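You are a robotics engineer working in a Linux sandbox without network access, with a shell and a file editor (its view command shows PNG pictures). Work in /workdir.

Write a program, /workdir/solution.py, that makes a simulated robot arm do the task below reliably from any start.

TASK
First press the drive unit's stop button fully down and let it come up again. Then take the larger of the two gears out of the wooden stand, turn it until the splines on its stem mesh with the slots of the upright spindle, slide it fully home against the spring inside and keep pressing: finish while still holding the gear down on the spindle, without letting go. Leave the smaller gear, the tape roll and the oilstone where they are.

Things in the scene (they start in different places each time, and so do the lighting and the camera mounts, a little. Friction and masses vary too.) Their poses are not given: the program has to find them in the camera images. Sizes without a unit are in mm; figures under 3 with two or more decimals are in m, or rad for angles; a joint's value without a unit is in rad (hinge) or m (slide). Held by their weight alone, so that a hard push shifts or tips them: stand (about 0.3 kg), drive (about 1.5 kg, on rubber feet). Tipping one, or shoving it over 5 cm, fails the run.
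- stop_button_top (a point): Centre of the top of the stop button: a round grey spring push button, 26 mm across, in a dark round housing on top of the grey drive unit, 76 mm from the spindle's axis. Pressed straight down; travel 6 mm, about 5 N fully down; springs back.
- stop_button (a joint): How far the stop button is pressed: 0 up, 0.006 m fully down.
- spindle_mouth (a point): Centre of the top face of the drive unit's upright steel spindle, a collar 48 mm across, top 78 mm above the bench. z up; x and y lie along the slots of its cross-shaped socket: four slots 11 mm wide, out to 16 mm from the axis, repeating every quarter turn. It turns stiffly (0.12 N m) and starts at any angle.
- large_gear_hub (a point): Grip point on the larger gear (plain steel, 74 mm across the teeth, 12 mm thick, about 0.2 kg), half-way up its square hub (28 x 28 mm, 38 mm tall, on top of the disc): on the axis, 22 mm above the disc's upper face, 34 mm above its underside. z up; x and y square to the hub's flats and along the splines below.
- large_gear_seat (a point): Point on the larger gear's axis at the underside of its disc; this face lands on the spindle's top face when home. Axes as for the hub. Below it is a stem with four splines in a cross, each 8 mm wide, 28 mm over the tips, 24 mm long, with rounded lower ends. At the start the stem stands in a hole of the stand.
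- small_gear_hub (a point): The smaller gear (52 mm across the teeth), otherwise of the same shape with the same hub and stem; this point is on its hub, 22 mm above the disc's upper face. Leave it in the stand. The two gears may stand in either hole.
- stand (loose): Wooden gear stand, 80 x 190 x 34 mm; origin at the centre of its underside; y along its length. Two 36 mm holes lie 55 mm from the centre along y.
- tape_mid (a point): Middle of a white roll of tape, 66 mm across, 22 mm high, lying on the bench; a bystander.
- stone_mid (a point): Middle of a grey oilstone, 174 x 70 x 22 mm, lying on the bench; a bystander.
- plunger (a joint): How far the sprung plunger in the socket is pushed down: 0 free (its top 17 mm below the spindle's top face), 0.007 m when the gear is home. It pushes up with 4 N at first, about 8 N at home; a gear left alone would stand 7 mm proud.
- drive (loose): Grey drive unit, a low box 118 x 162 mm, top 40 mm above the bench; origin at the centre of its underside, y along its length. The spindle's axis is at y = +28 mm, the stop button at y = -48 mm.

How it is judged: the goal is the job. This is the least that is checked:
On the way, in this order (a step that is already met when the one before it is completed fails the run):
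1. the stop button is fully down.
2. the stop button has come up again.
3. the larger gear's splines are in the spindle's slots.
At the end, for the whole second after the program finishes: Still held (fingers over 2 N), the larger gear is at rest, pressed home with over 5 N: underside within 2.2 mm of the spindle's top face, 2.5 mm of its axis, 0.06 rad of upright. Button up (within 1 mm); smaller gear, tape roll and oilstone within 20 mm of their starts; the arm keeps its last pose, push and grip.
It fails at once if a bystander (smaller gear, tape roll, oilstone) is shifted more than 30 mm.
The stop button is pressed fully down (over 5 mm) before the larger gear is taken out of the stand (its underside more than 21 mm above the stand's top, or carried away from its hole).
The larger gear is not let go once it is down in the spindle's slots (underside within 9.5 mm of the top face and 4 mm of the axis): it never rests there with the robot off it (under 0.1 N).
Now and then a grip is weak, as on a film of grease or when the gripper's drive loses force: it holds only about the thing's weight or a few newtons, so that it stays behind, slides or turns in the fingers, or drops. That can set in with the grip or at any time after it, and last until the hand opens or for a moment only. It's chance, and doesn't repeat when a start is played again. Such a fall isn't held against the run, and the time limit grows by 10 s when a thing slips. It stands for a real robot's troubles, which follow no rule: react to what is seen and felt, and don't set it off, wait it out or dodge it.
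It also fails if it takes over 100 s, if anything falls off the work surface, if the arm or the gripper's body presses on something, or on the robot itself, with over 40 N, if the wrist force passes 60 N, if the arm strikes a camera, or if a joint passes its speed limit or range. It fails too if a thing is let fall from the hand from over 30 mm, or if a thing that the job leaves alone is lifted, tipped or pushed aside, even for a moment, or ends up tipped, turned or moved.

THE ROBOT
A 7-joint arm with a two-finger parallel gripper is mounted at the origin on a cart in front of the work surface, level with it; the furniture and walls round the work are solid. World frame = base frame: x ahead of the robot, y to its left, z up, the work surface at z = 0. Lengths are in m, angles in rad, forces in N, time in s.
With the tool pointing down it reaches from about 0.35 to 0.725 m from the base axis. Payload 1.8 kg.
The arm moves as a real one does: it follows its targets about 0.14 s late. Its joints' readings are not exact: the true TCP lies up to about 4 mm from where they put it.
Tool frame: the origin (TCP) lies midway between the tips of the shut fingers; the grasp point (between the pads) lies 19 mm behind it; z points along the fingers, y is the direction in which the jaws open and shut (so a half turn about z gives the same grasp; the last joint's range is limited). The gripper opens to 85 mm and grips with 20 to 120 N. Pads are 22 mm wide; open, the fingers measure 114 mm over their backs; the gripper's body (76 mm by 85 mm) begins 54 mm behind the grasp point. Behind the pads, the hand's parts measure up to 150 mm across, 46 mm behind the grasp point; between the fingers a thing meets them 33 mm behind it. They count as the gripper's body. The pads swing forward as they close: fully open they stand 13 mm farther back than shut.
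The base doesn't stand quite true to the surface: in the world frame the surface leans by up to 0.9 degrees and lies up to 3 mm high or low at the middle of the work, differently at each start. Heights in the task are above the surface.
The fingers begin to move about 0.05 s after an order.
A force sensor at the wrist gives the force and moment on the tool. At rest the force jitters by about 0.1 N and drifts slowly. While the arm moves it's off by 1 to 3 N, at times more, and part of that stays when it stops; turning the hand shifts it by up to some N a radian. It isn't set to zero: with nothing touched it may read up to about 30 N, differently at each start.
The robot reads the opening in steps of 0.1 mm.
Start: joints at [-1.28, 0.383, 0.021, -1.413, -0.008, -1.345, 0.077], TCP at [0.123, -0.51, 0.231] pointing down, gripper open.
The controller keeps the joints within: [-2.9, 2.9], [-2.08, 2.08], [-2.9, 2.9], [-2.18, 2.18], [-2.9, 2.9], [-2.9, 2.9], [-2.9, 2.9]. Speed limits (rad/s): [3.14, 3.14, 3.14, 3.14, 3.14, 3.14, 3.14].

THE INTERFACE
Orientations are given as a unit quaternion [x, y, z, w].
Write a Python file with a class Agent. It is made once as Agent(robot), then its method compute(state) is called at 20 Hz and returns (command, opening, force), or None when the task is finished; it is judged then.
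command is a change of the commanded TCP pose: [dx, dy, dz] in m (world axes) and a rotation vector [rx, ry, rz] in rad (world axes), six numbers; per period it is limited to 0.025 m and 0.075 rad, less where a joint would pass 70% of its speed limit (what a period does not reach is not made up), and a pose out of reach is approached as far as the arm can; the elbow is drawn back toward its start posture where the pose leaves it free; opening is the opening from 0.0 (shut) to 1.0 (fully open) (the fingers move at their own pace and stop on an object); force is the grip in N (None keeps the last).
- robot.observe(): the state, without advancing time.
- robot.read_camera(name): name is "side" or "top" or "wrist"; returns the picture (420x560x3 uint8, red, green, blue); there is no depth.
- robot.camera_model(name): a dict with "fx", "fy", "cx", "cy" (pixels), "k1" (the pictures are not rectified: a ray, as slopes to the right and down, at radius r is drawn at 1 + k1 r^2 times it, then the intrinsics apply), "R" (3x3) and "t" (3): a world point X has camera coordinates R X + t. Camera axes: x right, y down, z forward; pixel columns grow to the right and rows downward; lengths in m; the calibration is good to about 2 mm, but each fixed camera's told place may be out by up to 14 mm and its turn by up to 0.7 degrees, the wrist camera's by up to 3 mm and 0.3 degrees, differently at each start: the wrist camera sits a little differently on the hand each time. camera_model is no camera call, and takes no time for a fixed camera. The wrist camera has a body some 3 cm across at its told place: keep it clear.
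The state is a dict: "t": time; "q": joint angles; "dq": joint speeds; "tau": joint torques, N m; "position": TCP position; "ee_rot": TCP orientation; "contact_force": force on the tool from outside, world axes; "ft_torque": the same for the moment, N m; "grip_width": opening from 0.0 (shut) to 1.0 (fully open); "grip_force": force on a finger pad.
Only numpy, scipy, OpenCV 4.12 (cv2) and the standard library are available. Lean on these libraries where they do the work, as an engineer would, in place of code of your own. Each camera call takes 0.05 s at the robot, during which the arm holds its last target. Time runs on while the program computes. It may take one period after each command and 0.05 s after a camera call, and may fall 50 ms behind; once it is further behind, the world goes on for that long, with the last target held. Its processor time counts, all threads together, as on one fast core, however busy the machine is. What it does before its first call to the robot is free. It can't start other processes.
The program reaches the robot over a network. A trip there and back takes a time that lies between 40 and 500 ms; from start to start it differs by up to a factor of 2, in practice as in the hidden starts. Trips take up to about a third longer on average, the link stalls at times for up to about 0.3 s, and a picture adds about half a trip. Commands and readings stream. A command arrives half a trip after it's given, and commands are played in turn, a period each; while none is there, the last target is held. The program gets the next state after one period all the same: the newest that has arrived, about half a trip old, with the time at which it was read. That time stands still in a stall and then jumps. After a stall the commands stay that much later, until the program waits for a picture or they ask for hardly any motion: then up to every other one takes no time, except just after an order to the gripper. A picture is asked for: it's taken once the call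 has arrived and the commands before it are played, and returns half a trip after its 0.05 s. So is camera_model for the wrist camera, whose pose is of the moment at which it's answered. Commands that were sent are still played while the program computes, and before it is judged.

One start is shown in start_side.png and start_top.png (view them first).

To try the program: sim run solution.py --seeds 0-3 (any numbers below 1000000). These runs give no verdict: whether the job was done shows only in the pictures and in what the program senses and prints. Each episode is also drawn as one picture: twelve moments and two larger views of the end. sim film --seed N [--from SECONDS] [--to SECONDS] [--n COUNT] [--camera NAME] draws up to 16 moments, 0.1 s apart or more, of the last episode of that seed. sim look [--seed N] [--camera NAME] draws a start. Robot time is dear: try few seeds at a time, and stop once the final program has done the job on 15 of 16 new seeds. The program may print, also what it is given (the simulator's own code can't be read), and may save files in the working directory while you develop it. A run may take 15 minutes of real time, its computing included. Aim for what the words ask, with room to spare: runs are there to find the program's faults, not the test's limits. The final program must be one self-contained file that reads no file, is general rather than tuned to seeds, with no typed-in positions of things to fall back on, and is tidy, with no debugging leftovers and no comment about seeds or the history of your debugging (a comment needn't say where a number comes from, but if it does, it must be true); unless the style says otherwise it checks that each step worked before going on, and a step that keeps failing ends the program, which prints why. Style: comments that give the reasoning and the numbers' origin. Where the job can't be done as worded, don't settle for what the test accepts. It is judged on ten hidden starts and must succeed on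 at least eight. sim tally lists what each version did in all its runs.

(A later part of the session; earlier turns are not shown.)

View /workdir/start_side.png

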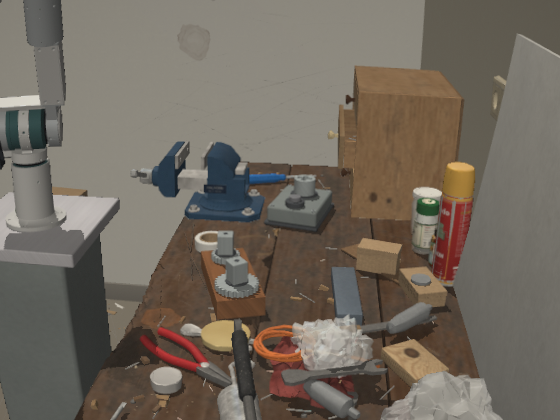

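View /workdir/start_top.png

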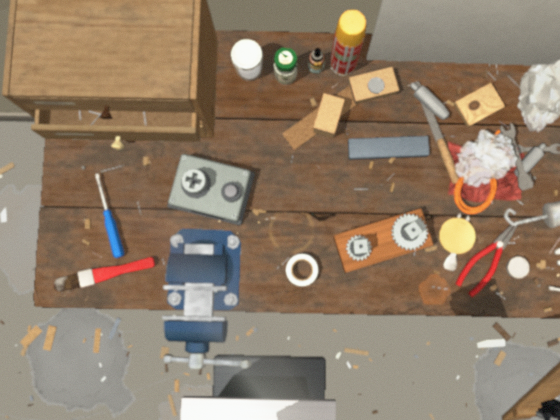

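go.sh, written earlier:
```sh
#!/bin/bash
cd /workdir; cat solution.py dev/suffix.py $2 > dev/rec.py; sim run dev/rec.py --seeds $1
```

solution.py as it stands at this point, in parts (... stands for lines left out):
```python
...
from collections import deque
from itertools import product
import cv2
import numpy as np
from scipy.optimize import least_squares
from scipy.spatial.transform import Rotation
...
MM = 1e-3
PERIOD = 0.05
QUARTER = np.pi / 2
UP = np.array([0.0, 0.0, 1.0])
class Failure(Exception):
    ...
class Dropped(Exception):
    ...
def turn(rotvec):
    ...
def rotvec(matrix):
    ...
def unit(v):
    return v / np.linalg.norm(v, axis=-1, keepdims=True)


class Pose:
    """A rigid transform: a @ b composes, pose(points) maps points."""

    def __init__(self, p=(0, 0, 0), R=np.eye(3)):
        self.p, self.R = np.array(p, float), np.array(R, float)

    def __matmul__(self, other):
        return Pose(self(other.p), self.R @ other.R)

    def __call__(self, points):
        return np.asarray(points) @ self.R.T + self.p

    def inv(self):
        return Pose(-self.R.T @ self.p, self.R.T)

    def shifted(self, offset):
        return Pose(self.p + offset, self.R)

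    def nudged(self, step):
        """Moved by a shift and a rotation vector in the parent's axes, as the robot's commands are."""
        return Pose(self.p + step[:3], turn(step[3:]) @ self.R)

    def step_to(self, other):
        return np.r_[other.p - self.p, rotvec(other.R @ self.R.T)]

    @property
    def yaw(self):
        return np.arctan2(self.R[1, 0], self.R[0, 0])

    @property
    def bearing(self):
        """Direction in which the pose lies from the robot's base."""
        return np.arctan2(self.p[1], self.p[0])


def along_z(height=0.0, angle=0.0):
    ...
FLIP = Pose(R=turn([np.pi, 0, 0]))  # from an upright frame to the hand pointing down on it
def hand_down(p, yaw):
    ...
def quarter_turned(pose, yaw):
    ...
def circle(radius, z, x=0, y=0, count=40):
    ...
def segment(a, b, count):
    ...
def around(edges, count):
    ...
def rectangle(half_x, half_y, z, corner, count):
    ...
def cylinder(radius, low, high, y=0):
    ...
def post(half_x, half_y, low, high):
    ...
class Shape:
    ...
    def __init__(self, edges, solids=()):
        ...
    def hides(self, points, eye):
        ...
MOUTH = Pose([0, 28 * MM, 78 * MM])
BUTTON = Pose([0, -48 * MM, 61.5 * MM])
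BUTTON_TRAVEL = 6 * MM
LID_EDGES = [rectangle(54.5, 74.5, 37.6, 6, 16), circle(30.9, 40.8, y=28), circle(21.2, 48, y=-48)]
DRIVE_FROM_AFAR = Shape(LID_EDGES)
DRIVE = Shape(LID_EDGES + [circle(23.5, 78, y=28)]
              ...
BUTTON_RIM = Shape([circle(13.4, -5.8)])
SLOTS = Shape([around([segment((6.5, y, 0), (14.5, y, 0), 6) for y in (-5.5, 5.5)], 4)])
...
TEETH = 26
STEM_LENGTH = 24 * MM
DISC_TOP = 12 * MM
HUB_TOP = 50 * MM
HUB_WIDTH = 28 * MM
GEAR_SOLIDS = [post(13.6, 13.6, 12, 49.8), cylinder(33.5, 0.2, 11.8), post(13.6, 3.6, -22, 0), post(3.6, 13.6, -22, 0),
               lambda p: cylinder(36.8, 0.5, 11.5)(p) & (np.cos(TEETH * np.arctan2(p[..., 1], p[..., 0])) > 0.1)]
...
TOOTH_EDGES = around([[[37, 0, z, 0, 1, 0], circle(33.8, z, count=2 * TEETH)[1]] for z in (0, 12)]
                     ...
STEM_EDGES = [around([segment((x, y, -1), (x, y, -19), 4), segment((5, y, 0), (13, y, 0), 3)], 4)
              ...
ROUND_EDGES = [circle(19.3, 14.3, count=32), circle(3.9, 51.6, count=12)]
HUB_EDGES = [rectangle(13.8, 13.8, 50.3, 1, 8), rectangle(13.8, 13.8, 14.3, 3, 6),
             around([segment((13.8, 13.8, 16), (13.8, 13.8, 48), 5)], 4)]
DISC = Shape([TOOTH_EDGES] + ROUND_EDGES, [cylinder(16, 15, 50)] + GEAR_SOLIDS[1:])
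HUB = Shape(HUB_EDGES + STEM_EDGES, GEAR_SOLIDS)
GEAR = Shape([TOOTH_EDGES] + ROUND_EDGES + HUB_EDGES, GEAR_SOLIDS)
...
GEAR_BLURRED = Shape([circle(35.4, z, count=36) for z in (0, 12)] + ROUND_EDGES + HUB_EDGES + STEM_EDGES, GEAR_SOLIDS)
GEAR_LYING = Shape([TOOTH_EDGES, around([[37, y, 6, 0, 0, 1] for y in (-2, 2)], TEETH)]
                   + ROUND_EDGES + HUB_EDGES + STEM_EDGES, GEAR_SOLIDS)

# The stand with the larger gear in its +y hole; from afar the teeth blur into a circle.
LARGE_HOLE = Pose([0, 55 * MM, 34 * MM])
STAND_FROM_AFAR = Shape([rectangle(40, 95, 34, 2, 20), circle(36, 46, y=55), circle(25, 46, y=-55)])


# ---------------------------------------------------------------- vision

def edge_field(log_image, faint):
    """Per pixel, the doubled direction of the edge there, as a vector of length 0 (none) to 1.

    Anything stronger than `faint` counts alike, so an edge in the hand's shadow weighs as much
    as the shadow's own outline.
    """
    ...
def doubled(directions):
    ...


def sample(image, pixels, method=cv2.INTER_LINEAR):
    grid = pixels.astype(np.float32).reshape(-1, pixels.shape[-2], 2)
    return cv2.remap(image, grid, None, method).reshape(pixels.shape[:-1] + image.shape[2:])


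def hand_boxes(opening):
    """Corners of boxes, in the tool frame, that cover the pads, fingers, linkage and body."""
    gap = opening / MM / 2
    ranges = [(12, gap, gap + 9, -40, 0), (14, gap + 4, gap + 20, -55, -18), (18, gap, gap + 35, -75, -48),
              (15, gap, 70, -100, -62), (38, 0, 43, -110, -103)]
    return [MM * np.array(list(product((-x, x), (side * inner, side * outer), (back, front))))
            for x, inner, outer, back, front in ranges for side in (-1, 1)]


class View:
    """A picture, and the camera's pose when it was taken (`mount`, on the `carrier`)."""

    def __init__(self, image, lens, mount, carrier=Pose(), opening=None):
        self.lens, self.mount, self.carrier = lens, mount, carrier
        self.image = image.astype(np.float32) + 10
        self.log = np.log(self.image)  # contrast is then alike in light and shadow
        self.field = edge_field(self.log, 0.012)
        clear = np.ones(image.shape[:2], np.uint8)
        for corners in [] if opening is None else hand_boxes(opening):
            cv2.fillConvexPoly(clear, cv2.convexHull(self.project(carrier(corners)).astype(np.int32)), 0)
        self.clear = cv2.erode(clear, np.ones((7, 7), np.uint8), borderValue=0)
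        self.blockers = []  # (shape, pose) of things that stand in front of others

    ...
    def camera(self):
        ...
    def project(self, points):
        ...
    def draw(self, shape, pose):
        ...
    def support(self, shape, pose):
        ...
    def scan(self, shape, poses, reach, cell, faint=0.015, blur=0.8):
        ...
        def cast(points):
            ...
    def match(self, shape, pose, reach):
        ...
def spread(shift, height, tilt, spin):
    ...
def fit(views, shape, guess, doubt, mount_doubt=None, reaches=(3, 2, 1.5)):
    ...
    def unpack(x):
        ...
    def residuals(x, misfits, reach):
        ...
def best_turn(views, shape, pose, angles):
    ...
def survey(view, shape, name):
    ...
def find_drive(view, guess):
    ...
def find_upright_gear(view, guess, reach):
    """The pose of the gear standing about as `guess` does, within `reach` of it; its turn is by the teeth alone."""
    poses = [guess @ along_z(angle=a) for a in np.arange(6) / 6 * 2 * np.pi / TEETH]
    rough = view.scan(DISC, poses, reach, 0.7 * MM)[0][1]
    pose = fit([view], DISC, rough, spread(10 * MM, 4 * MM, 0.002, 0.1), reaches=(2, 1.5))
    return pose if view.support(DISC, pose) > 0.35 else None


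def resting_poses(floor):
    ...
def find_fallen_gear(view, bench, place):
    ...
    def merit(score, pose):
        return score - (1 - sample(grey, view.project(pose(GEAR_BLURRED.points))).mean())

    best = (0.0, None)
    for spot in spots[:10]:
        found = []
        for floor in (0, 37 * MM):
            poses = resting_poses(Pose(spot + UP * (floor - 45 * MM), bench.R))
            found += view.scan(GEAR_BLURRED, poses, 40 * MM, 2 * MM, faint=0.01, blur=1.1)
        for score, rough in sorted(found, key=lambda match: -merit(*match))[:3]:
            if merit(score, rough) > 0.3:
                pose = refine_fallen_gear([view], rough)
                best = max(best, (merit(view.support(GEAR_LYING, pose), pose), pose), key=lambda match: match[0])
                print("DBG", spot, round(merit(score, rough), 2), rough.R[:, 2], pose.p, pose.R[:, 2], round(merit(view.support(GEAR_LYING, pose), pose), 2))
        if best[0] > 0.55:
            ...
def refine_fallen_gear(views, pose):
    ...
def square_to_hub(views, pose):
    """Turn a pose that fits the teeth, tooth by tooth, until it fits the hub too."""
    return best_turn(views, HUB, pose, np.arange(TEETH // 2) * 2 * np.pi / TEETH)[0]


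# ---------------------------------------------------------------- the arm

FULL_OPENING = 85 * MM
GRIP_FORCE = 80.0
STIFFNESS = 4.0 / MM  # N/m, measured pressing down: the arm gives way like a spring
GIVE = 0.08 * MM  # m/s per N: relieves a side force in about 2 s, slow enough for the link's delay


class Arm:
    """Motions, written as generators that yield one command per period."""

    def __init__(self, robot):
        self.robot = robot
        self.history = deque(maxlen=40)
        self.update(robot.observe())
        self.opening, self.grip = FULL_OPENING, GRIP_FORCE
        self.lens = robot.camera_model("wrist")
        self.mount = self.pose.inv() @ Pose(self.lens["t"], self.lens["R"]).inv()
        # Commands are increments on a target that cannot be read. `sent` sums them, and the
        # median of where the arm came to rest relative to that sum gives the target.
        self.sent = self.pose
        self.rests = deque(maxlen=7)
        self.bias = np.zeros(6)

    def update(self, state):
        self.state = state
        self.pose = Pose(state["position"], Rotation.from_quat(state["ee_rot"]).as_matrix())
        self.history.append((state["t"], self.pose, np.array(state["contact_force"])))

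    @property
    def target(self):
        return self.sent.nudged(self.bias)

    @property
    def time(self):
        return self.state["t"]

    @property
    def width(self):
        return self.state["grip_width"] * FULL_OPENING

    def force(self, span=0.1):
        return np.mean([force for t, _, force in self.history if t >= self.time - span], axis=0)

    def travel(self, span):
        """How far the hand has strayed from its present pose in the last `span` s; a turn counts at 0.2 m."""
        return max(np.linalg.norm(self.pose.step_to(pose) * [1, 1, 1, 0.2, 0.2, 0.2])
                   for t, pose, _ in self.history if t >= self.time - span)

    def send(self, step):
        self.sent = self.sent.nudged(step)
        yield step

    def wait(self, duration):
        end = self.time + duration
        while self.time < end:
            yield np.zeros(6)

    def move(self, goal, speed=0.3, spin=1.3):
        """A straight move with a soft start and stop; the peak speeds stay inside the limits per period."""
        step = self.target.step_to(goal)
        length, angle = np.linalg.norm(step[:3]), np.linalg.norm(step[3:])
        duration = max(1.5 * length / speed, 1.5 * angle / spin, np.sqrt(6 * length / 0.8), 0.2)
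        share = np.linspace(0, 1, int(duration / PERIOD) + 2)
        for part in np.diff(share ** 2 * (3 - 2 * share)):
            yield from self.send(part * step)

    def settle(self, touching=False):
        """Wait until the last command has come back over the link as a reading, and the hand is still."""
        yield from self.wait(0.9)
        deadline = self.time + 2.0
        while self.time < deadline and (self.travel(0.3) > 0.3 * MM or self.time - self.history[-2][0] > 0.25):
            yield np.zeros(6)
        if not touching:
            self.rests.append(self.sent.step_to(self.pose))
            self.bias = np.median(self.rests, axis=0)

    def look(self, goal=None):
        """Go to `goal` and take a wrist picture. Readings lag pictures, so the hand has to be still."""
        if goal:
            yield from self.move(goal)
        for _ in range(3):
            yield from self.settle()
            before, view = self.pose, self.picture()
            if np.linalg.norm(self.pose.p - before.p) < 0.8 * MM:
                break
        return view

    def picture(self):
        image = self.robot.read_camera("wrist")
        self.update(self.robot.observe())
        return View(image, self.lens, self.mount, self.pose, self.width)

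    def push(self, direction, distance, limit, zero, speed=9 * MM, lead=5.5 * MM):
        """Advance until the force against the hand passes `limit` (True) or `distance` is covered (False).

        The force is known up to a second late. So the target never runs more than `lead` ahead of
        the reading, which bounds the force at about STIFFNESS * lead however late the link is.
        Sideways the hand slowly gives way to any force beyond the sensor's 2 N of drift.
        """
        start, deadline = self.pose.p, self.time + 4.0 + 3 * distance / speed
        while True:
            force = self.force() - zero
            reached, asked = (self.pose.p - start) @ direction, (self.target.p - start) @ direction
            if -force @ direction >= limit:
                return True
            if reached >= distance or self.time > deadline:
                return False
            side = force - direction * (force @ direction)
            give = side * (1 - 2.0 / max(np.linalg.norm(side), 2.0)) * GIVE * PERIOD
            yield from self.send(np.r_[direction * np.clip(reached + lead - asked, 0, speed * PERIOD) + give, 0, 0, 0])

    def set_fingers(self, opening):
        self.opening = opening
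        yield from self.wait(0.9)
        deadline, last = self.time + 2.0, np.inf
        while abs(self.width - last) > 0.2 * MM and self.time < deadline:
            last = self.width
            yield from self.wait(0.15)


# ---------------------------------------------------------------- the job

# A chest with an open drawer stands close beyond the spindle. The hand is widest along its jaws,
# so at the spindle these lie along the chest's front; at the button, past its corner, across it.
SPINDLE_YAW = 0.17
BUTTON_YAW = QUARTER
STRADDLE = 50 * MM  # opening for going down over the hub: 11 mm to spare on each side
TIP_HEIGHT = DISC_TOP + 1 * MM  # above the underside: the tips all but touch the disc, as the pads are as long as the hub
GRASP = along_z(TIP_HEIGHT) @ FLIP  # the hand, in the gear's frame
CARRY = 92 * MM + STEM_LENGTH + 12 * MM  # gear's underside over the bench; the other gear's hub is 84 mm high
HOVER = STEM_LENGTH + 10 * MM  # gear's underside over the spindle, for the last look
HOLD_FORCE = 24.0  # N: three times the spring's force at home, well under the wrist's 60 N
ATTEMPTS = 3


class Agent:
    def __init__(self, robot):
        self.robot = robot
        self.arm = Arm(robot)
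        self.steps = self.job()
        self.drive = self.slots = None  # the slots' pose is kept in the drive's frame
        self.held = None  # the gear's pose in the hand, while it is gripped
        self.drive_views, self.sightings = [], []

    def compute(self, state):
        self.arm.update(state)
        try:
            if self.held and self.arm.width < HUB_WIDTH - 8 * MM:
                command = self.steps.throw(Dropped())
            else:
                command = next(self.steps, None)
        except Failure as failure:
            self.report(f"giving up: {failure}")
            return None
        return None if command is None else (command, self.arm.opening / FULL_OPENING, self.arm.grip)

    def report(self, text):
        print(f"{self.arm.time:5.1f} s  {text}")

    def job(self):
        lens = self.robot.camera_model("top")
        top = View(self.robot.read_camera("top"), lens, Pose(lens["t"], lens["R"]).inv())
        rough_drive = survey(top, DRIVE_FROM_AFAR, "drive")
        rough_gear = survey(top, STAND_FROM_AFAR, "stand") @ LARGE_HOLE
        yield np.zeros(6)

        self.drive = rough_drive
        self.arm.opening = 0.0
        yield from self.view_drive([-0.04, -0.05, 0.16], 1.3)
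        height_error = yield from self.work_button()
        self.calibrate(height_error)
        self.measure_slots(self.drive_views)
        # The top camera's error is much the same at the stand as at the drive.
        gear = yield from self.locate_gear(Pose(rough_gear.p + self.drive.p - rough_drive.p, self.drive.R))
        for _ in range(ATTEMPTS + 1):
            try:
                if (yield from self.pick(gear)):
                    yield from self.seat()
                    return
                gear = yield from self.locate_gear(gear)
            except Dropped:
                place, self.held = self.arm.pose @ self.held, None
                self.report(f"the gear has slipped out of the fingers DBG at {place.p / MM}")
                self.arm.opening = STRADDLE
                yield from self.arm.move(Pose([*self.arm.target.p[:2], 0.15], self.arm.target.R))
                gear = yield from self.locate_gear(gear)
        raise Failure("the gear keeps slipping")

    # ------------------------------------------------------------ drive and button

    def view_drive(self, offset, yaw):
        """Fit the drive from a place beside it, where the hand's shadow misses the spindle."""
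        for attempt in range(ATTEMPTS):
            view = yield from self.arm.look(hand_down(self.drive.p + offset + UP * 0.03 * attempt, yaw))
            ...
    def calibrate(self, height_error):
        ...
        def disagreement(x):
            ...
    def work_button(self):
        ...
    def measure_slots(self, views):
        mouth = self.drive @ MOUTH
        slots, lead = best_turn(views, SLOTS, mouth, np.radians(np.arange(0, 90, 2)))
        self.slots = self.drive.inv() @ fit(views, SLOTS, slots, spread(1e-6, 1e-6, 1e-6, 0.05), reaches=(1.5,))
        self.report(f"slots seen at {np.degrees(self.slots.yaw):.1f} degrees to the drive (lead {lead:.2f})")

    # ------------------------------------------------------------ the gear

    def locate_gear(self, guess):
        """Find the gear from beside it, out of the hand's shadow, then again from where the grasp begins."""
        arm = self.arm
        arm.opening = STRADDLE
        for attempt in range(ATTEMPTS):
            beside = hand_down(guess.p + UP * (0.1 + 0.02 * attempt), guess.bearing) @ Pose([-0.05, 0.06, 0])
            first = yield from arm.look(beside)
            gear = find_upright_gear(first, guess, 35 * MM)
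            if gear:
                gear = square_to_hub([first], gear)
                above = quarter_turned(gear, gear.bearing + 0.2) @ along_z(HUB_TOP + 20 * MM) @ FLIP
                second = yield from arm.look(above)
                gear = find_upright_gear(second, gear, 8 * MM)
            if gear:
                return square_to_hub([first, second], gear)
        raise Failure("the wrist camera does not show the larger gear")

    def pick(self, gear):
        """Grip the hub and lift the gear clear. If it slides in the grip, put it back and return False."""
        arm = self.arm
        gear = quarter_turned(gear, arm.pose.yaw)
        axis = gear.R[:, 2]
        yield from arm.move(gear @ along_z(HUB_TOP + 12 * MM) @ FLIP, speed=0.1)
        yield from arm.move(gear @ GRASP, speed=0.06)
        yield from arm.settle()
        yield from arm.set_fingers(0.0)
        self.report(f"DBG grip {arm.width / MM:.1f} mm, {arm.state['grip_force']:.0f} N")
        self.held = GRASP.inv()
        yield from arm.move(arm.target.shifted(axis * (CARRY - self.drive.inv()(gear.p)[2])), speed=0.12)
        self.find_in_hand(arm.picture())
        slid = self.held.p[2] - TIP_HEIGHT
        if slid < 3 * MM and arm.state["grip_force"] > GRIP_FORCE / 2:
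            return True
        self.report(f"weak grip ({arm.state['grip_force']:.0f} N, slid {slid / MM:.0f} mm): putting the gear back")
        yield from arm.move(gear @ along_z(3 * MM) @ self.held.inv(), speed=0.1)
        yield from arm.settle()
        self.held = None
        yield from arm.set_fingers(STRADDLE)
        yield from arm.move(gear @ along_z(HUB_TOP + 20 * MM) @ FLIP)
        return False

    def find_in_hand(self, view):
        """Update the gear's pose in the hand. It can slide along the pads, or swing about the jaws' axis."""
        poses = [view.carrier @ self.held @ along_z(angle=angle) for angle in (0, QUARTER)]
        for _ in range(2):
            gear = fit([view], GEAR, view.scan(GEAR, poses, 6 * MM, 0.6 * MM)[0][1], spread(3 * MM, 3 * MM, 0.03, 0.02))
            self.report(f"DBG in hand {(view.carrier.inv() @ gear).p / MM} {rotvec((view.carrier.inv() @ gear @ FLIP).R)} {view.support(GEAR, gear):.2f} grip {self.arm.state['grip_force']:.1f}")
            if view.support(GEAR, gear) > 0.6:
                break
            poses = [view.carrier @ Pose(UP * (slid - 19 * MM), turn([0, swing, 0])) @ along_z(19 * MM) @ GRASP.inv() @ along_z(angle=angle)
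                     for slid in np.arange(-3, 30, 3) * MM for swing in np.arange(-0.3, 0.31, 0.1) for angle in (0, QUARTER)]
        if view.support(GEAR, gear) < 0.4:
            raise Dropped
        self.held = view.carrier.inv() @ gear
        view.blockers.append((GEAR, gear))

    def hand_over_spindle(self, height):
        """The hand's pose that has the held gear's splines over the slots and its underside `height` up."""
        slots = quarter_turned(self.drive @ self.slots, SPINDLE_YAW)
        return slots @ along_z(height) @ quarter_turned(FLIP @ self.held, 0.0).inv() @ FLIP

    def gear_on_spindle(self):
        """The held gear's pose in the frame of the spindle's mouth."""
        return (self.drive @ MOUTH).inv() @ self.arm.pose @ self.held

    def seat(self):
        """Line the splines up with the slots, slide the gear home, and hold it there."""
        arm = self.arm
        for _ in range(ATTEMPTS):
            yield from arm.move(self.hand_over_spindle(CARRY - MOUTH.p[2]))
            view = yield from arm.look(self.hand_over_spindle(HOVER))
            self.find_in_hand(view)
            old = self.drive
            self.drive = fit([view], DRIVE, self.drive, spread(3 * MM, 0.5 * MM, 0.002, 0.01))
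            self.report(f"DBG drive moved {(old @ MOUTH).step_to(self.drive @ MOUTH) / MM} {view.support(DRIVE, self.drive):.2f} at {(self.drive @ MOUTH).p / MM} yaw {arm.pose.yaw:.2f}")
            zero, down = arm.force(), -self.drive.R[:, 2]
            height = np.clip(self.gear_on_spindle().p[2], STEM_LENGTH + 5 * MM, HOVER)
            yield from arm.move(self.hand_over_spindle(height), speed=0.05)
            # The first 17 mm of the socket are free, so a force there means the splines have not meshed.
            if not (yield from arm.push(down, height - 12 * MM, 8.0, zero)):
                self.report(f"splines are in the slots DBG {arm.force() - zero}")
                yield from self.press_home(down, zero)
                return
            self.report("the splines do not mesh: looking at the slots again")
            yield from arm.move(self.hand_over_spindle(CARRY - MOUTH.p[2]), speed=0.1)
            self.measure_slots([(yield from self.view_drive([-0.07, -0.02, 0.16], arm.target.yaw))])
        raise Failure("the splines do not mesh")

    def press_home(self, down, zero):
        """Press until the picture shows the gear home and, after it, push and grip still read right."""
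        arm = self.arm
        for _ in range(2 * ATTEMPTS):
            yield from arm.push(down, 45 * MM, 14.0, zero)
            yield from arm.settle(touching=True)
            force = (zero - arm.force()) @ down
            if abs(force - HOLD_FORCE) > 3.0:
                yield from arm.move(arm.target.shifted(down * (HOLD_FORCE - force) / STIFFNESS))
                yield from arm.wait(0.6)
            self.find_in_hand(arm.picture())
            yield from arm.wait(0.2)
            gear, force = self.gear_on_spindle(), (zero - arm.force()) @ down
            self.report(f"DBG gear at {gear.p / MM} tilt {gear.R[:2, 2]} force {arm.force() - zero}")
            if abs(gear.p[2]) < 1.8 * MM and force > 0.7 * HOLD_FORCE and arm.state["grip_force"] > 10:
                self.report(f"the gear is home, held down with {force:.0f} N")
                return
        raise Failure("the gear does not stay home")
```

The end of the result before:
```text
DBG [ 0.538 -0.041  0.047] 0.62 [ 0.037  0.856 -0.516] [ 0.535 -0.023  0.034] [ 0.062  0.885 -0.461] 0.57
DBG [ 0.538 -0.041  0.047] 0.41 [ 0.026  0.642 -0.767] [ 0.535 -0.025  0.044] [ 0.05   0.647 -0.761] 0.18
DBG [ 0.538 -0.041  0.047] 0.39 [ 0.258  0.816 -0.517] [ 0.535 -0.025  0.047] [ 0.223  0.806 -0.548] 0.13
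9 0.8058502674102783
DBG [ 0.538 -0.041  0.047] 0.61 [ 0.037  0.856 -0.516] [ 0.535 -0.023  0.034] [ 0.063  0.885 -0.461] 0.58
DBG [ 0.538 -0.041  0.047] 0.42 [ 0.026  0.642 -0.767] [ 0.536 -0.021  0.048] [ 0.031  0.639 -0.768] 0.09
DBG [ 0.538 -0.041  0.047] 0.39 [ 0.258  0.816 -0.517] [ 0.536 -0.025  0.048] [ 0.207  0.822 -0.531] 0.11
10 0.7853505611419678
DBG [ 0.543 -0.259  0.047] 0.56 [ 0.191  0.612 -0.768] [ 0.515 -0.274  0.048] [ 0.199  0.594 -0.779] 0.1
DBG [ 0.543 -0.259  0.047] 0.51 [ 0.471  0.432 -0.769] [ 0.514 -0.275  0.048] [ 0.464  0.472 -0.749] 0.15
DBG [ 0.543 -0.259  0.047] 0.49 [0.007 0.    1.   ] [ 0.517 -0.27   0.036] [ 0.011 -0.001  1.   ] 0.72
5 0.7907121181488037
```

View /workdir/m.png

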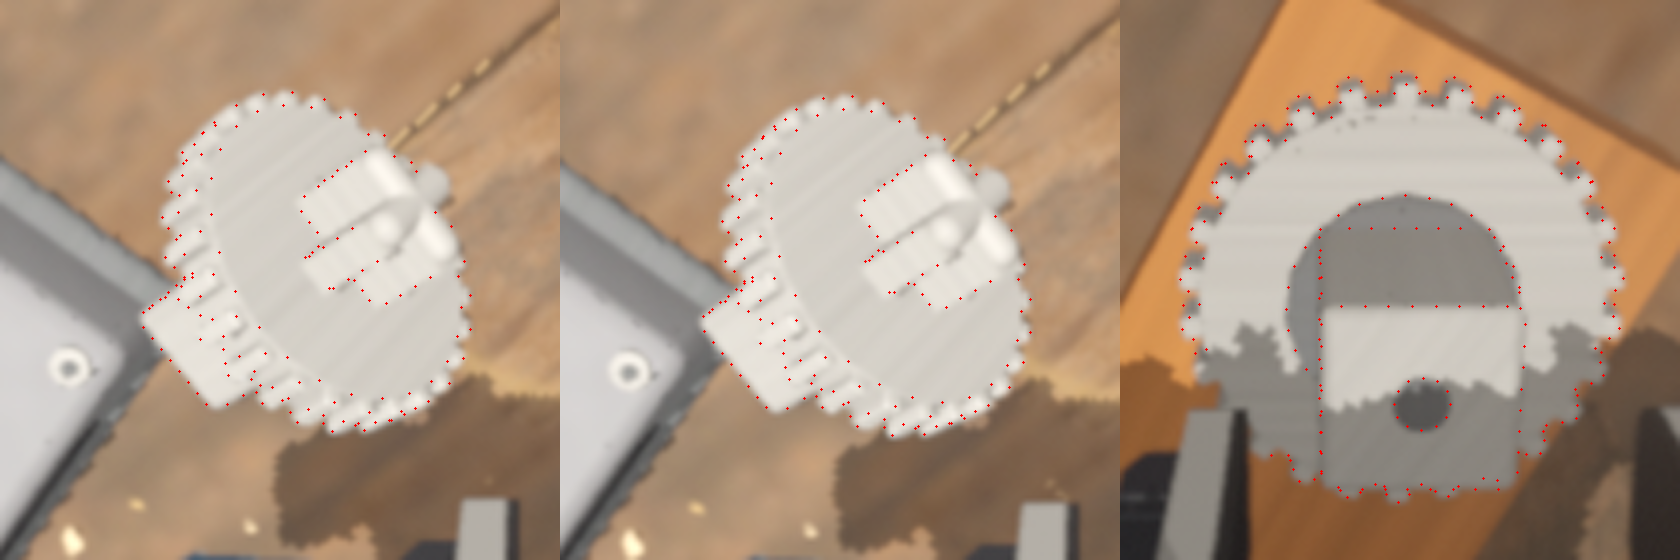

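```bash
cd /workdir; python3 - <<'E'
s=open('solution.py').read()
def rep(a,b,new):
    global s
    i=s.index(a); j=s.index(b,i) if b else len(s); s=s[:i]+new+s[j:]
def sub(a,b):
    global s
    assert a in s,a
    s=s.replace(a,b)
rep('                print("DBG", spot','        if best[0] > 0.55','')
sub("key=lambda match: -merit(*match))[:3]","key=lambda match: -merit(*match))[:4]")
sub("view.support(DISC, pose) > 0.35","view.support(DISC, pose) > 0.45")
rep("def hand_boxes","class View","")
sub("hand_boxes(opening):\n            cv2.fillConvexPoly(clear, cv2.convexHull(self.project(carrier(corners))","finger_boxes(opening):\n            cv2.fillConvexPoly(clear, cv2.convexHull(self.project(carrier(corners))")
sub("# ---------------------------------------------------------------- vision\n",'''# ---------------------------------------------------------------- room for the hand (mm)

def box_points(half_x, inner, outer, back, front, count=2):
    """Grids of points that fill a box in the tool frame and its mirror image in y."""
    spans = [[(-half_x, half_x), (side * inner, side * outer), (back, front)] for side in (-1, 1)]
    return [MM * np.array(list(product(*(np.linspace(*span, count) for span in box)))) for box in spans]


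def finger_boxes(opening, count=2):
    """Boxes round the pads, the fingers, their linkage and the palm, sized on the wrist pictures."""
    gap = opening / MM / 2
    sizes = [(12, gap, gap + 9, -40, 0), (14, gap + 4, gap + 20, -55, -18), (18, gap, gap + 35, -75, -48),
             (15, gap, 70, -100, -62), (38, 0, 43, -110, -103)]
    return [points for size in sizes for points in box_points(*size, count)]


BODY = np.vstack(box_points(38, 0, 43, -160, -73, 4) + box_points(50, 0, 50, -310, -160, 5))
CAMERA_BODY = np.vstack(box_points(18, 0, 18, -18, 18))
# Obstacles as (y of the centre, half width, half length, height): box, spindle, button; block, smaller gear, its hub.
DRIVE_BLOCKS = [(0, 57, 78, 40), (28, 24, 24, 78), (-48, 21, 21, 62)]
STAND_BLOCKS = [(0, 40, 95, 34), (-55, 26, 26, 46), (-55, 20, 20, 84)]


def clearance(points, blocks):
    """The least distance (never overstated) from points to blocks, both in the frame of the blocks' owner."""
    x, y, z = points.T / MM
    return MM * min(np.maximum.reduce([abs(x) - half_x, abs(y - middle) - half_y, z - top]).min()
                    for middle, half_x, half_y, top in blocks)


def reachable(hand):
    """Whether the wrist and the last joint can take up a pose, with room to spare.

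    Measured from the joint readings: the shoulder is 0.21 m up, the wrist is 0.31 m behind the
    TCP, and the two can be 0.38 to 0.81 m apart.
    """
    span = np.linalg.norm(hand([0, 0, -0.31]) - 0.21 * UP)
    return 0.40 < span < 0.78 and abs(hand.yaw - hand.bearing) < 2.6


# ---------------------------------------------------------------- vision
''')
sub('''        step = self.target.step_to(goal)
        length,''','''        if abs(goal.yaw - self.target.yaw) > 2.8:  # the shorter way round might run the last joint out of range
            yield from self.move(hand_down((goal.p + self.target.p) / 2, (goal.yaw + self.target.yaw) / 2), speed, spin)
        step = self.target.step_to(goal)
        length,''')
rep("    def settle(self","    def picture",'''    def settle(self, touching=False):
        """Wait until the last command has come back over the link as a reading, and the hand is still."""
        yield from self.wait(0.9)
        deadline = self.time + 2.5
        # Across a stall there are too few readings to tell.
        while self.travel(0.3) > 0.3 * MM or self.time - self.history[-2][0] > 0.25:
            if self.time > deadline:
                return
            yield np.zeros(6)
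        if not touching:
            self.rests.append(self.sent.step_to(self.pose))
            self.bias = np.median(self.rests, axis=0)

    def look(self, goal):
        """Go to `goal` and take a wrist picture, again if the hand was not still for it."""
        yield from self.move(goal)
        for _ in range(3):
            yield from self.settle()
            before, view = self.pose, self.picture()
            drift = before.step_to(self.pose)
            if np.linalg.norm(drift[:3]) < 1.2 * MM:
                break
        view.carrier = before.nudged(0.65 * drift)  # the picture falls about two thirds of the way between the readings
        return view

''')
rep("TIP_HEIGHT = ","CARRY = ",'''STANDOFF = Pose([0, 0, -55 * MM])  # from a grasp back to where the fingers are clear of the hub
''')
sub("ATTEMPTS = 3\n",'''ATTEMPTS = 3


def hub_grasp(pitch, height, overlap):
    """The hand in the gear's frame, aimed at the axis at `height` (mm), its tips `overlap` past it.

    `pitch` (degrees) leans it away from the axis, toward -x, which raises the camera.
    """
    return Pose(UP * height * MM, turn([0, -np.radians(pitch), 0])) @ along_z(-overlap * MM) @ FLIP


# Each keeps the pads' corners 1 to 2 mm above the disc, so that if the grip gives way under the
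# spring, the fingertips carry the push. The first is the usual one; the rest are for a fallen gear.
GRASPS = [hub_grasp(*numbers) for numbers in
          ((0, 32, 19), (15, 33, 17), (30, 33, 16), (55, 34, 13), (80, 34, 9), (95, 35, 8))]
MOST_LEAN = np.radians(60)  # of the hand: beyond this its body comes down among the clutter
MOST_PITCH = np.radians(35)  # at the spindle, where the hand leans toward the robot and the elbow runs out of bend
''')
sub('''    @property
    def bearing(self):''','''    @property
    def lean(self):
        """Of a hand: how far it is from pointing straight down."""
        return np.arccos(np.clip(-self.R[2, 2], -1, 1))

    @property
    def bearing(self):''')
sub("        self.held = None  # the","        self.hole = self.stand = None  # where the gear stood, and the stand about it\n        self.held = None  # the")
sub("rough_gear = survey(top, STAND_FROM_AFAR, \"stand\") @ LARGE_HOLE","rough_stand = survey(top, STAND_FROM_AFAR, \"stand\")")
rep("        gear = yield from self.locate_gear(Pose(rough_gear","    # ------------------------------------------------------------ drive and",'''        rough_stand = Pose(rough_stand.p + self.drive.p - rough_drive.p, self.drive.R) @ along_z(angle=rough_stand.yaw - self.drive.yaw)
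        gear = yield from self.locate_gear(rough_stand @ LARGE_HOLE)
        self.hole, self.stand = gear, Pose(gear.p, rough_stand.R) @ LARGE_HOLE.inv()

        for _ in range(ATTEMPTS + 2):
            try:
                firm = yield from self.pick(gear)
                if firm and self.held.lean < MOST_PITCH:
                    yield from self.seat()
                    return
                yield from self.put_in_stand()
                place = self.hole.p
            except Dropped:
                self.report("the gear is not in the fingers")
                place, self.held = self.arm.pose.p, None
            gear = yield from self.search(place)
        raise Failure("the gear keeps slipping")

''')
rep("    def locate_gear","    def find_in_hand",'''    def locate_gear(self, guess):
        """Find the gear in the stand from beside it, out of the hand's shadow, then from where the grasp begins."""
        arm = self.arm
        arm.opening = STRADDLE
        for attempt in range(ATTEMPTS):
            beside = hand_down(guess.p + UP * (0.1 + 0.02 * attempt), guess.bearing) @ Pose([-0.05, 0.06, 0])
            first = yield from arm.look(beside)
            gear = find_upright_gear(first, guess, 35 * MM)
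            if gear:
                gear, grasp = self.plan_grasp(square_to_hub([first], gear))
                second = yield from arm.look(gear @ grasp @ STANDOFF)
                gear = find_upright_gear(second, gear, 8 * MM)
            if gear:
                return square_to_hub([first, second], gear)
        raise Failure("the wrist camera does not show the larger gear")

    def search(self, place):
        """Find the gear after it left the hand near `place`: in the stand's hole, on the spindle, or fallen over."""
        arm = self.arm
        yield from arm.move(Pose([*arm.target.p[:2], max(arm.target.p[2], 0.15)], arm.target.R))
        arm.opening = STRADDLE
        proud = self.drive @ MOUTH @ along_z(7 * MM)
        for spot in (place, (self.hole.p + proud.p) / 2, self.hole.p, proud.p):
            first = yield from arm.look(hand_down([spot[0] - 0.06, spot[1] - 0.02, 0.17], 0.0))
            gear = find_upright_gear(first, self.hole, 15 * MM) or find_upright_gear(first, proud, 8 * MM)
            gear = square_to_hub([first], gear) if gear else find_fallen_gear(first, self.drive, spot)
            if gear:
                # A second direction of view settles its height and its tilt.
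                second = yield from arm.look(hand_down([gear.p[0] - 0.04, gear.p[1] - 0.06, 0.15], 0.3))
                gear = refine_fallen_gear([first, second], gear)
                self.report(f"DBG found at {gear.p / MM} axis {gear.R[:, 2]} x {gear.R[:, 0]} {first.support(GEAR_LYING, gear):.2f} {second.support(GEAR_LYING, gear):.2f}")
                if second.support(GEAR_LYING, gear) > 0.35:
                    self.report(f"found the gear, {np.degrees(np.pi - gear.lean):.0f} degrees from upright")
                    return gear
        raise Failure("the gear has fallen and cannot be found")

    def room(self, hand):
        """The hand's clearance from bench, drive and stand on its way in to a pose; negative if it cannot get there."""
        if hand.lean > MOST_LEAN + 0.03 or not (reachable(hand) and reachable(hand @ STANDOFF)):
            return -np.inf
        outline = np.vstack(finger_boxes(STRADDLE, 4) + [BODY, CAMERA_BODY + self.arm.mount.p])
        points = np.vstack([hand(outline + share * STANDOFF.p) for share in (0, 0.5, 1)])
        by_drive = self.drive.inv()(points)
        return min(by_drive[:, 2].min(), clearance(by_drive, DRIVE_BLOCKS), clearance(self.stand.inv()(points), STAND_BLOCKS))

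    def plan_grasp(self, gear):
        """Choose a pair of the hub's flats and a grasp: the gear's pose turned to those flats, and the grasp."""
        final_yaw = quarter_turned(self.drive @ self.slots, SPINDLE_YAW).yaw
        options = []
        for quarter, grasp in product(range(4), GRASPS):
            turned = gear @ along_z(angle=quarter * QUARTER)
            hand = turned @ grasp
            room = self.room(hand)
            if room > 0:
                # Best is an upright hand, with room, that can go straight on to the spindle and has little to turn.
                cost = (hand.lean + 0.5 * grasp.lean + (grasp.lean > MOST_PITCH) + 0.05 * abs(hand.yaw - final_yaw)
                        + max(0.0, 1 - room / (5 * MM)))
                options.append((cost, turned, grasp))
        if not options:
            raise Failure("the gear lies where the hand cannot get at its hub")
        return min(options, key=lambda option: option[0])[1:]

    def pick(self, gear):
        """Grip the hub and lift the gear to carrying height; returns whether the grip is firm."""
        arm = self.arm
        gear, grasp = self.plan_grasp(gear)
        hand = gear @ grasp
        self.report(f"DBG pitch {np.degrees(grasp.lean):.0f} lean {np.degrees(hand.lean):.0f} yaw {hand.yaw:.2f} room {self.room(hand) / MM:.1f}")
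        start = hand @ STANDOFF
        if np.linalg.norm(start.p - arm.target.p) > 15 * MM:
            yield from arm.move(Pose([*start.p[:2], max(start.p[2], arm.target.p[2])], start.R))
            yield from arm.move(start, speed=0.15)
            yield from arm.settle()
        zero = arm.force()
        yield from arm.move(start, speed=0.1)
        yield from arm.move(hand, speed=0.06)
        yield from arm.settle()
        if np.linalg.norm(arm.force() - zero) > 15.0:
            yield from arm.move(start, speed=0.1)
            raise Dropped
        yield from arm.set_fingers(0.0)
        self.report(f"DBG grip {arm.width / MM:.1f} mm, {arm.state['grip_force']:.0f} N")
        self.held = grasp.inv()
        yield from arm.move(arm.target.shifted(self.drive.R[:, 2] * (CARRY - self.drive.inv()(gear.p)[2])), speed=0.12)
        self.find_in_hand(arm.picture())
        slid = self.held.p[2] - grasp.inv().p[2]
        if slid > 4 * MM or arm.state["grip_force"] < GRIP_FORCE / 2:
            self.report(f"weak grip: {arm.state['grip_force']:.0f} N, and the gear has slid {slid / MM:.0f} mm")
            return False
        self.report("the gear is lifted")
        return True

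    def put_in_stand(self):
        """Stand the gear in its hole again, to take a better grip.

        If it is held too far from the side for that, it is left leaning with its rim on the stand
        and its stem in the hole's mouth, and its weight rights it.
        """
        arm = self.arm
        self.report("putting the gear back in the stand")
        # With `square` the hand leans toward the gear's -x, whichever way round the teeth were fitted.
        square = max((self.held @ along_z(angle=i * QUARTER) for i in range(4)), key=lambda held: held.R[0, 0] + held.R[2, 0])
        tilt, radius = max(0.0, self.held.lean - MOST_LEAN), 37 * MM
        leaning = Pose([radius * (1 - np.cos(tilt)) + 3 * MM * np.sin(tilt), 0, radius * np.sin(tilt)], turn([0, tilt, 0]))
        hands = [self.hole @ along_z(angle=side) @ leaning @ square.inv() for side in np.radians(np.arange(0, 360, 10))]
        hands = [hand for hand in hands if self.room(hand) > 5 * MM]
        if not hands:
            raise Failure("there is no room to put the gear back in the stand")
        hand = min(hands, key=lambda hand: abs(hand.yaw - arm.target.yaw))
        self.report(f"DBG put tilt {np.degrees(tilt):.0f} lean {np.degrees(hand.lean):.0f} yaw {hand.yaw:.2f} room {self.room(hand) / MM:.1f}")
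        yield from arm.move(hand.shifted(UP * (CARRY - LARGE_HOLE.p[2])))
        yield from arm.move(hand.shifted(UP * 30 * MM), speed=0.12)
        yield from arm.wait(0.5)
        yield from arm.move(hand.shifted(UP * 2 * MM), speed=0.05)
        yield from arm.settle(touching=True)
        self.held = None
        yield from arm.set_fingers(STRADDLE)
        yield from arm.move(hand @ STANDOFF, speed=0.12)

''')
rep("    def find_in_hand","    def hand_over_spindle",'''    def find_in_hand(self, view):
        """Update the gear's pose in the hand; if the picture is unclear, the last one stands."""
        pads = along_z(-19 * MM)
        # First as it was; failing that, slid along the pads or swung about the jaws' axis.
        slips = [pads @ Pose(UP * slid, turn([0, swing, 0])) @ pads.inv()
                 for slid in np.arange(-24, 31, 3) * MM for swing in np.arange(-0.3, 0.31, 0.1)]
        best = 0.4
        for shifts in ([Pose()], slips):
            poses = [view.carrier @ shift @ self.held @ along_z(angle=angle) for shift in shifts for angle in (0, QUARTER)]
            gear = fit([view], GEAR, view.scan(GEAR, poses, 5 * MM, 0.6 * MM)[0][1], spread(3 * MM, 3 * MM, 0.03, 0.02))
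            support = view.support(GEAR, gear)
            self.report(f"DBG in hand {(view.carrier.inv() @ gear).p / MM} {rotvec((view.carrier.inv() @ gear @ FLIP).R)} {support:.2f} grip {self.arm.state['grip_force']:.1f}")
            if support > best:
                best, self.held = support, view.carrier.inv() @ gear
            if best > 0.65:
                break
        view.blockers.append((GEAR, view.carrier @ self.held))

''')
sub('''            if not (yield from arm.push(down, height - 12 * MM, 8.0, zero)):
''','''            if (yield from arm.push(down, height - 12 * MM, 8.0, zero)):
                self.find_in_hand(arm.picture())  # unless the gear has slid ahead in the fingers
            if self.gear_on_spindle().p[2] < 15 * MM:
''')
sub('''            self.report(f"DBG gear at''','''            if arm.state["grip_force"] < 10.0:
                self.report("the grip has gone slack: gripping again while the fingertips hold the gear down")
                yield from arm.set_fingers(HUB_WIDTH + 12 * MM)
                yield from arm.set_fingers(0.0)
                continue
            self.report(f"DBG gear at''')
sub('''abs(gear.p[2]) < 1.8 * MM and force > 0.7 * HOLD_FORCE and arm.state["grip_force"] > 10:''','''gear.p[2] < 1.2 * MM and force > 0.7 * HOLD_FORCE:''')
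sub("self.hole, self.stand = gear, Pose(gear.p, rough_stand.R) @ LARGE_HOLE.inv()","self.hole, self.stand = gear, Pose(gear.p, rough_stand.R) @ LARGE_HOLE.inv()")
sub("        gear = yield from self.locate_gear(rough_stand @ LARGE_HOLE)\n","        self.stand = rough_stand\n        gear = yield from self.locate_gear(rough_stand @ LARGE_HOLE)\n")
sub("                gear, grasp = self.plan_grasp(square_to_hub([first], gear))\n                second = yield from arm.look(gear @ grasp @ STANDOFF)","                gear = quarter_turned(square_to_hub([first], gear), self.final_yaw)\n                second = yield from arm.look(gear @ GRASPS[0] @ STANDOFF)")
sub("        self.stand = rough_stand\n","")
sub("        final_yaw = quarter_turned(self.drive @ self.slots, SPINDLE_YAW).yaw\n","")
sub("abs(hand.yaw - final_yaw)","abs(hand.yaw - self.final_yaw)")
sub("    def report(self, text):",'''    @property
    def final_yaw(self):
        return quarter_turned(self.drive @ self.slots, SPINDLE_YAW).yaw

    def report(self, text):''')
open('solution.py','w').write(s)
E
cat > dev/x3.py <<'E'

# fault injection: the fingers are opened for a moment at a chosen share of the way to the spindle
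class Agent(Agent):
    SHARE=float(open('/workdir/dev/share').read()); left=None
    def compute(s,st):
        c=super().compute(st)
        if c is None: return c
        if s.left is None and s.held and s.hole:
            a,b=s.hole.p[:2],(s.drive@MOUTH).p[:2]
            if (s.arm.target.p[:2]-a)@(b-a)/((b-a)@(b-a))>s.SHARE and s.arm.target.p[2]>0.11: s.left=5; print('INJECT',st['t'])
        if s.left: s.left-=1; return (c[0],0.0295/.085,c[2])
        return c
E
echo 0.5 > dev/share; dev/go.sh 1 dev/x3.py
```

```text
seed 1: ran (70.01 s, 1.7 s of it while the program computed)
  peaks (forces smoothed over 0.04 s; joint_speed as a share of its limit): {'wrist_N': 31.2, 'joint_speed': 0.47}
  printed:
     19.9 s  DBG rim 0.2 height -0.7 stroke 3.5
     19.9 s  button pressed to its stop, and up again
     19.9 s  slots seen at 74.0 degrees to the drive (lead 0.89)
     28.0 s  DBG pitch 0 lean 0 yaw 0.53 room 13.0
     32.9 s  DBG grip 27.0 mm, 83 N
     34.9 s  DBG in hand [-0.71  0.56 13.98] [ 0.01 -0.02 -1.57] 0.91 grip 82.8
     34.9 s  the gear is lifted
    INJECT 35.8333
     36.7 s  the gear is not in the fingers
     44.5 s  DBG found at [557.94 -33.13  23.02] axis [0.33 0.6  0.73] x [-0.38  0.79 -0.48] 0.61 0.62
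     44.5 s  found the gear, 43 degrees from upright
     44.5 s  DBG pitch 30 lean 30 yaw 1.73 room 13.8
     52.5 s  DBG grip 26.8 mm, 81 N
     54.5 s  DBG in hand [-15.87   0.06  12.73] [ 0.01 -0.53  0.  ] 0.88 grip 81.3
     54.5 s  the gear is lifted
     59.7 s  DBG in hand [-16.17   0.32  12.68] [-0.   -0.55  0.  ] 0.83 grip 81.2
     59.7 s  DBG drive moved [-0.87  0.87  0.07 -0.03 -0.03  1.92] 0.86 at [577.31 139.96  79.02] yaw -0.07
     63.5 s  splines are in the slots DBG [-0.09 -0.12  0.13]
     68.0 s  DBG in hand [-16.33   0.19  12.54] [ 0.   -0.56  0.01] 0.83 grip 85.4
     68.2 s  DBG gear at [ 1.61 -0.19 -0.52] tilt [ 0. -0.] force [-11.77   0.98  28.47]
     68.2 s  the gear is home, held down with 28 N
    tag 019704 mount corr [0.69 2.14 0.64] [-3.25  2.08 -0.76] cpu [0.58 0.08 0.15 0.06 0.91 0.12]
seed 1 drawn, picture: /workdir/pics/film_17_1.png
1 run
```

View /workdir/pics/film_17_1.png

```bash
cd /workdir; echo 0.3 > dev/share; dev/go.sh 2,5 dev/x3.py | grep -v "button pressed\|slots seen\|DBG rim"
```

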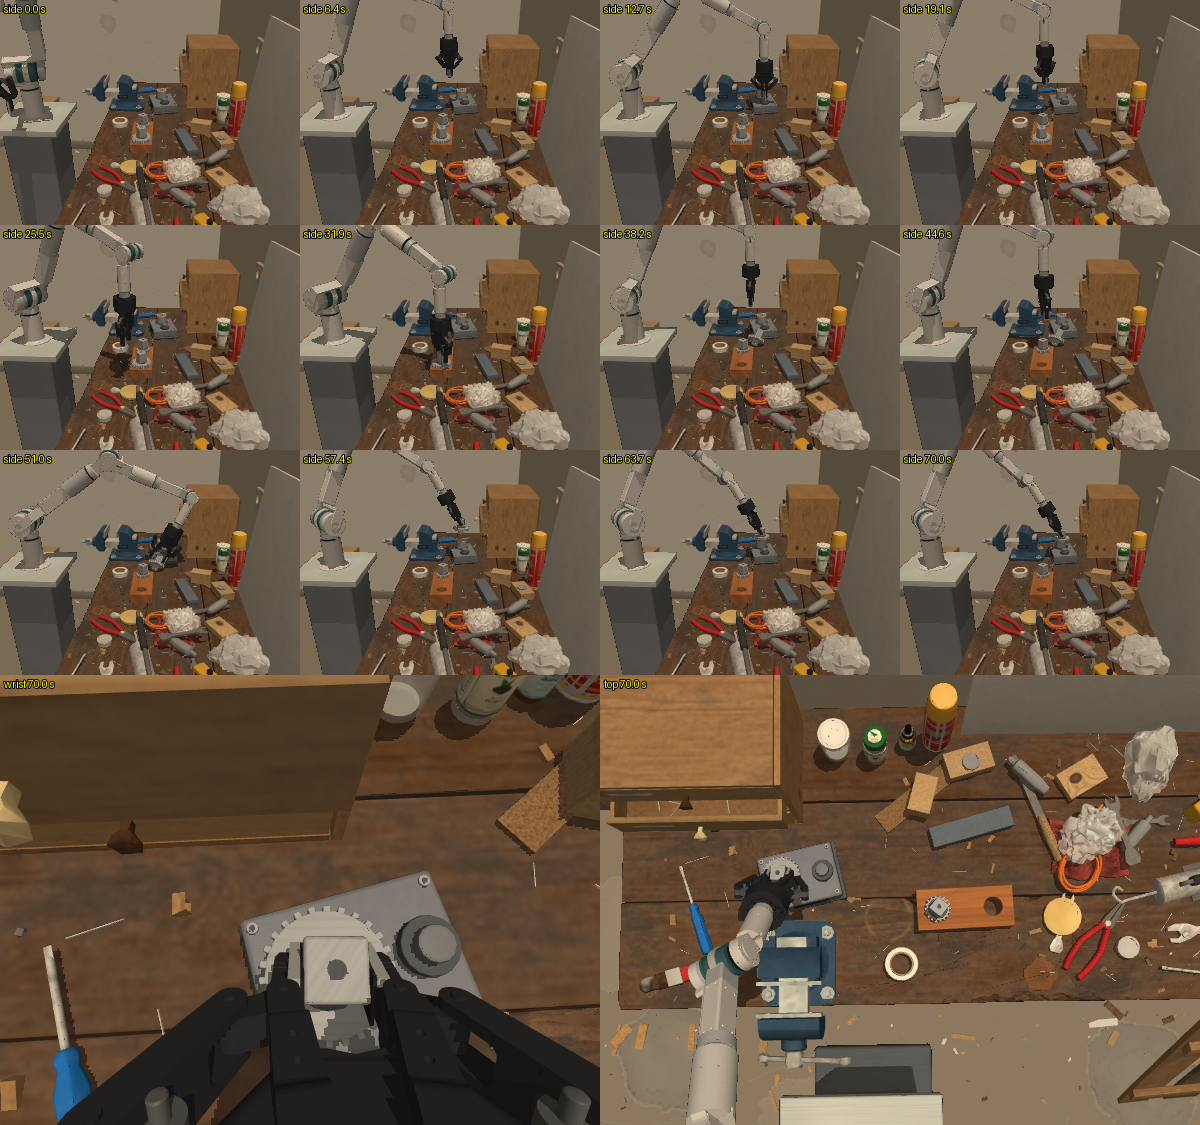

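```text
seed 2: ran (69.44 s, 8.26 s of it while the program computed)
  peaks (forces smoothed over 0.04 s; joint_speed as a share of its limit): {'wrist_N': 28.04, 'joint_speed': 0.42}
  printed:
     24.6 s  DBG pitch 0 lean 1 yaw -0.60 room 13.0
     28.5 s  DBG grip 27.0 mm, 82 N
     30.2 s  DBG in hand [-0.48  0.31 13.69] [-0. -0. -0.] 0.90 grip 81.8
     30.2 s  the gear is lifted
    INJECT 30.6333
     31.7 s  the gear is not in the fingers
     46.7 s  DBG found at [ 579.35 -121.27   22.98] axis [ 0.58 -0.34  0.74] x [ 0.81  0.37 -0.46] 0.51 0.60
     46.7 s  found the gear, 42 degrees from upright
     46.7 s  DBG pitch 30 lean 28 yaw -1.17 room 12.1
     55.0 s  DBG grip 27.7 mm, 16 N
     56.9 s  DBG in hand [-17.19  -0.03  14.13] [ 0.39 -0.39 -1.53] 0.90 grip 84.2
     56.9 s  the gear is lifted
     61.2 s  DBG in hand [-17.62   0.2   14.59] [ 0.39 -0.39 -1.54] 0.83 grip 84.5
     61.2 s  DBG drive moved [ 0.02 -0.55  0.06 -0.06 -0.03  0.5 ] 0.27 at [578.88  58.83  81.13] yaw -0.08
     64.3 s  splines are in the slots DBG [-3.25  0.88  0.75]
     67.6 s  DBG in hand [-18.06   0.22  14.42] [ 0.39 -0.4  -1.54] 0.79 grip 88.2
     67.8 s  DBG gear at [ 0.82  0.44 -0.49] tilt [-0.01 -0.  ] force [-13.18   2.94  24.43]
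     67.8 s  the gear is home, held down with 25 N
    tag 004886 mount corr [ 1.61 -0.35 -0.44] [0.42 1.38 0.11] cpu [0.59 0.08 0.17 0.07 7.83 0.11]
seed 5: ran (72.02 s, 24.69 s of it while the program computed)
  peaks (forces smoothed over 0.04 s; joint_speed as a share of its limit): {'wrist_N': 21.33, 'joint_speed': 0.36}
  printed:
     25.5 s  DBG pitch 0 lean 1 yaw 0.88 room 13.0
     30.2 s  DBG grip 27.0 mm, 83 N
     32.0 s  DBG in hand [-0.56  0.29 13.39] [ 0.01 -0.01 -1.57] 0.89 grip 82.6
     32.0 s  the gear is lifted
    INJECT 32.6333
     33.4 s  the gear is not in the fingers
     65.5 s  giving up: the gear has fallen and cannot be found
    tag 030260 mount corr [-2.39 -0.82 -1.46] [-0.98  0.96 -0.59] cpu [0.56 0.08 0.17 0.07 6.31 7.35 5.54 4.82]
seed 2 drawn, picture: /workdir/pics/film_19_2.png
seed 5 drawn, picture: /workdir/pics/film_19_5.png
2 run
```

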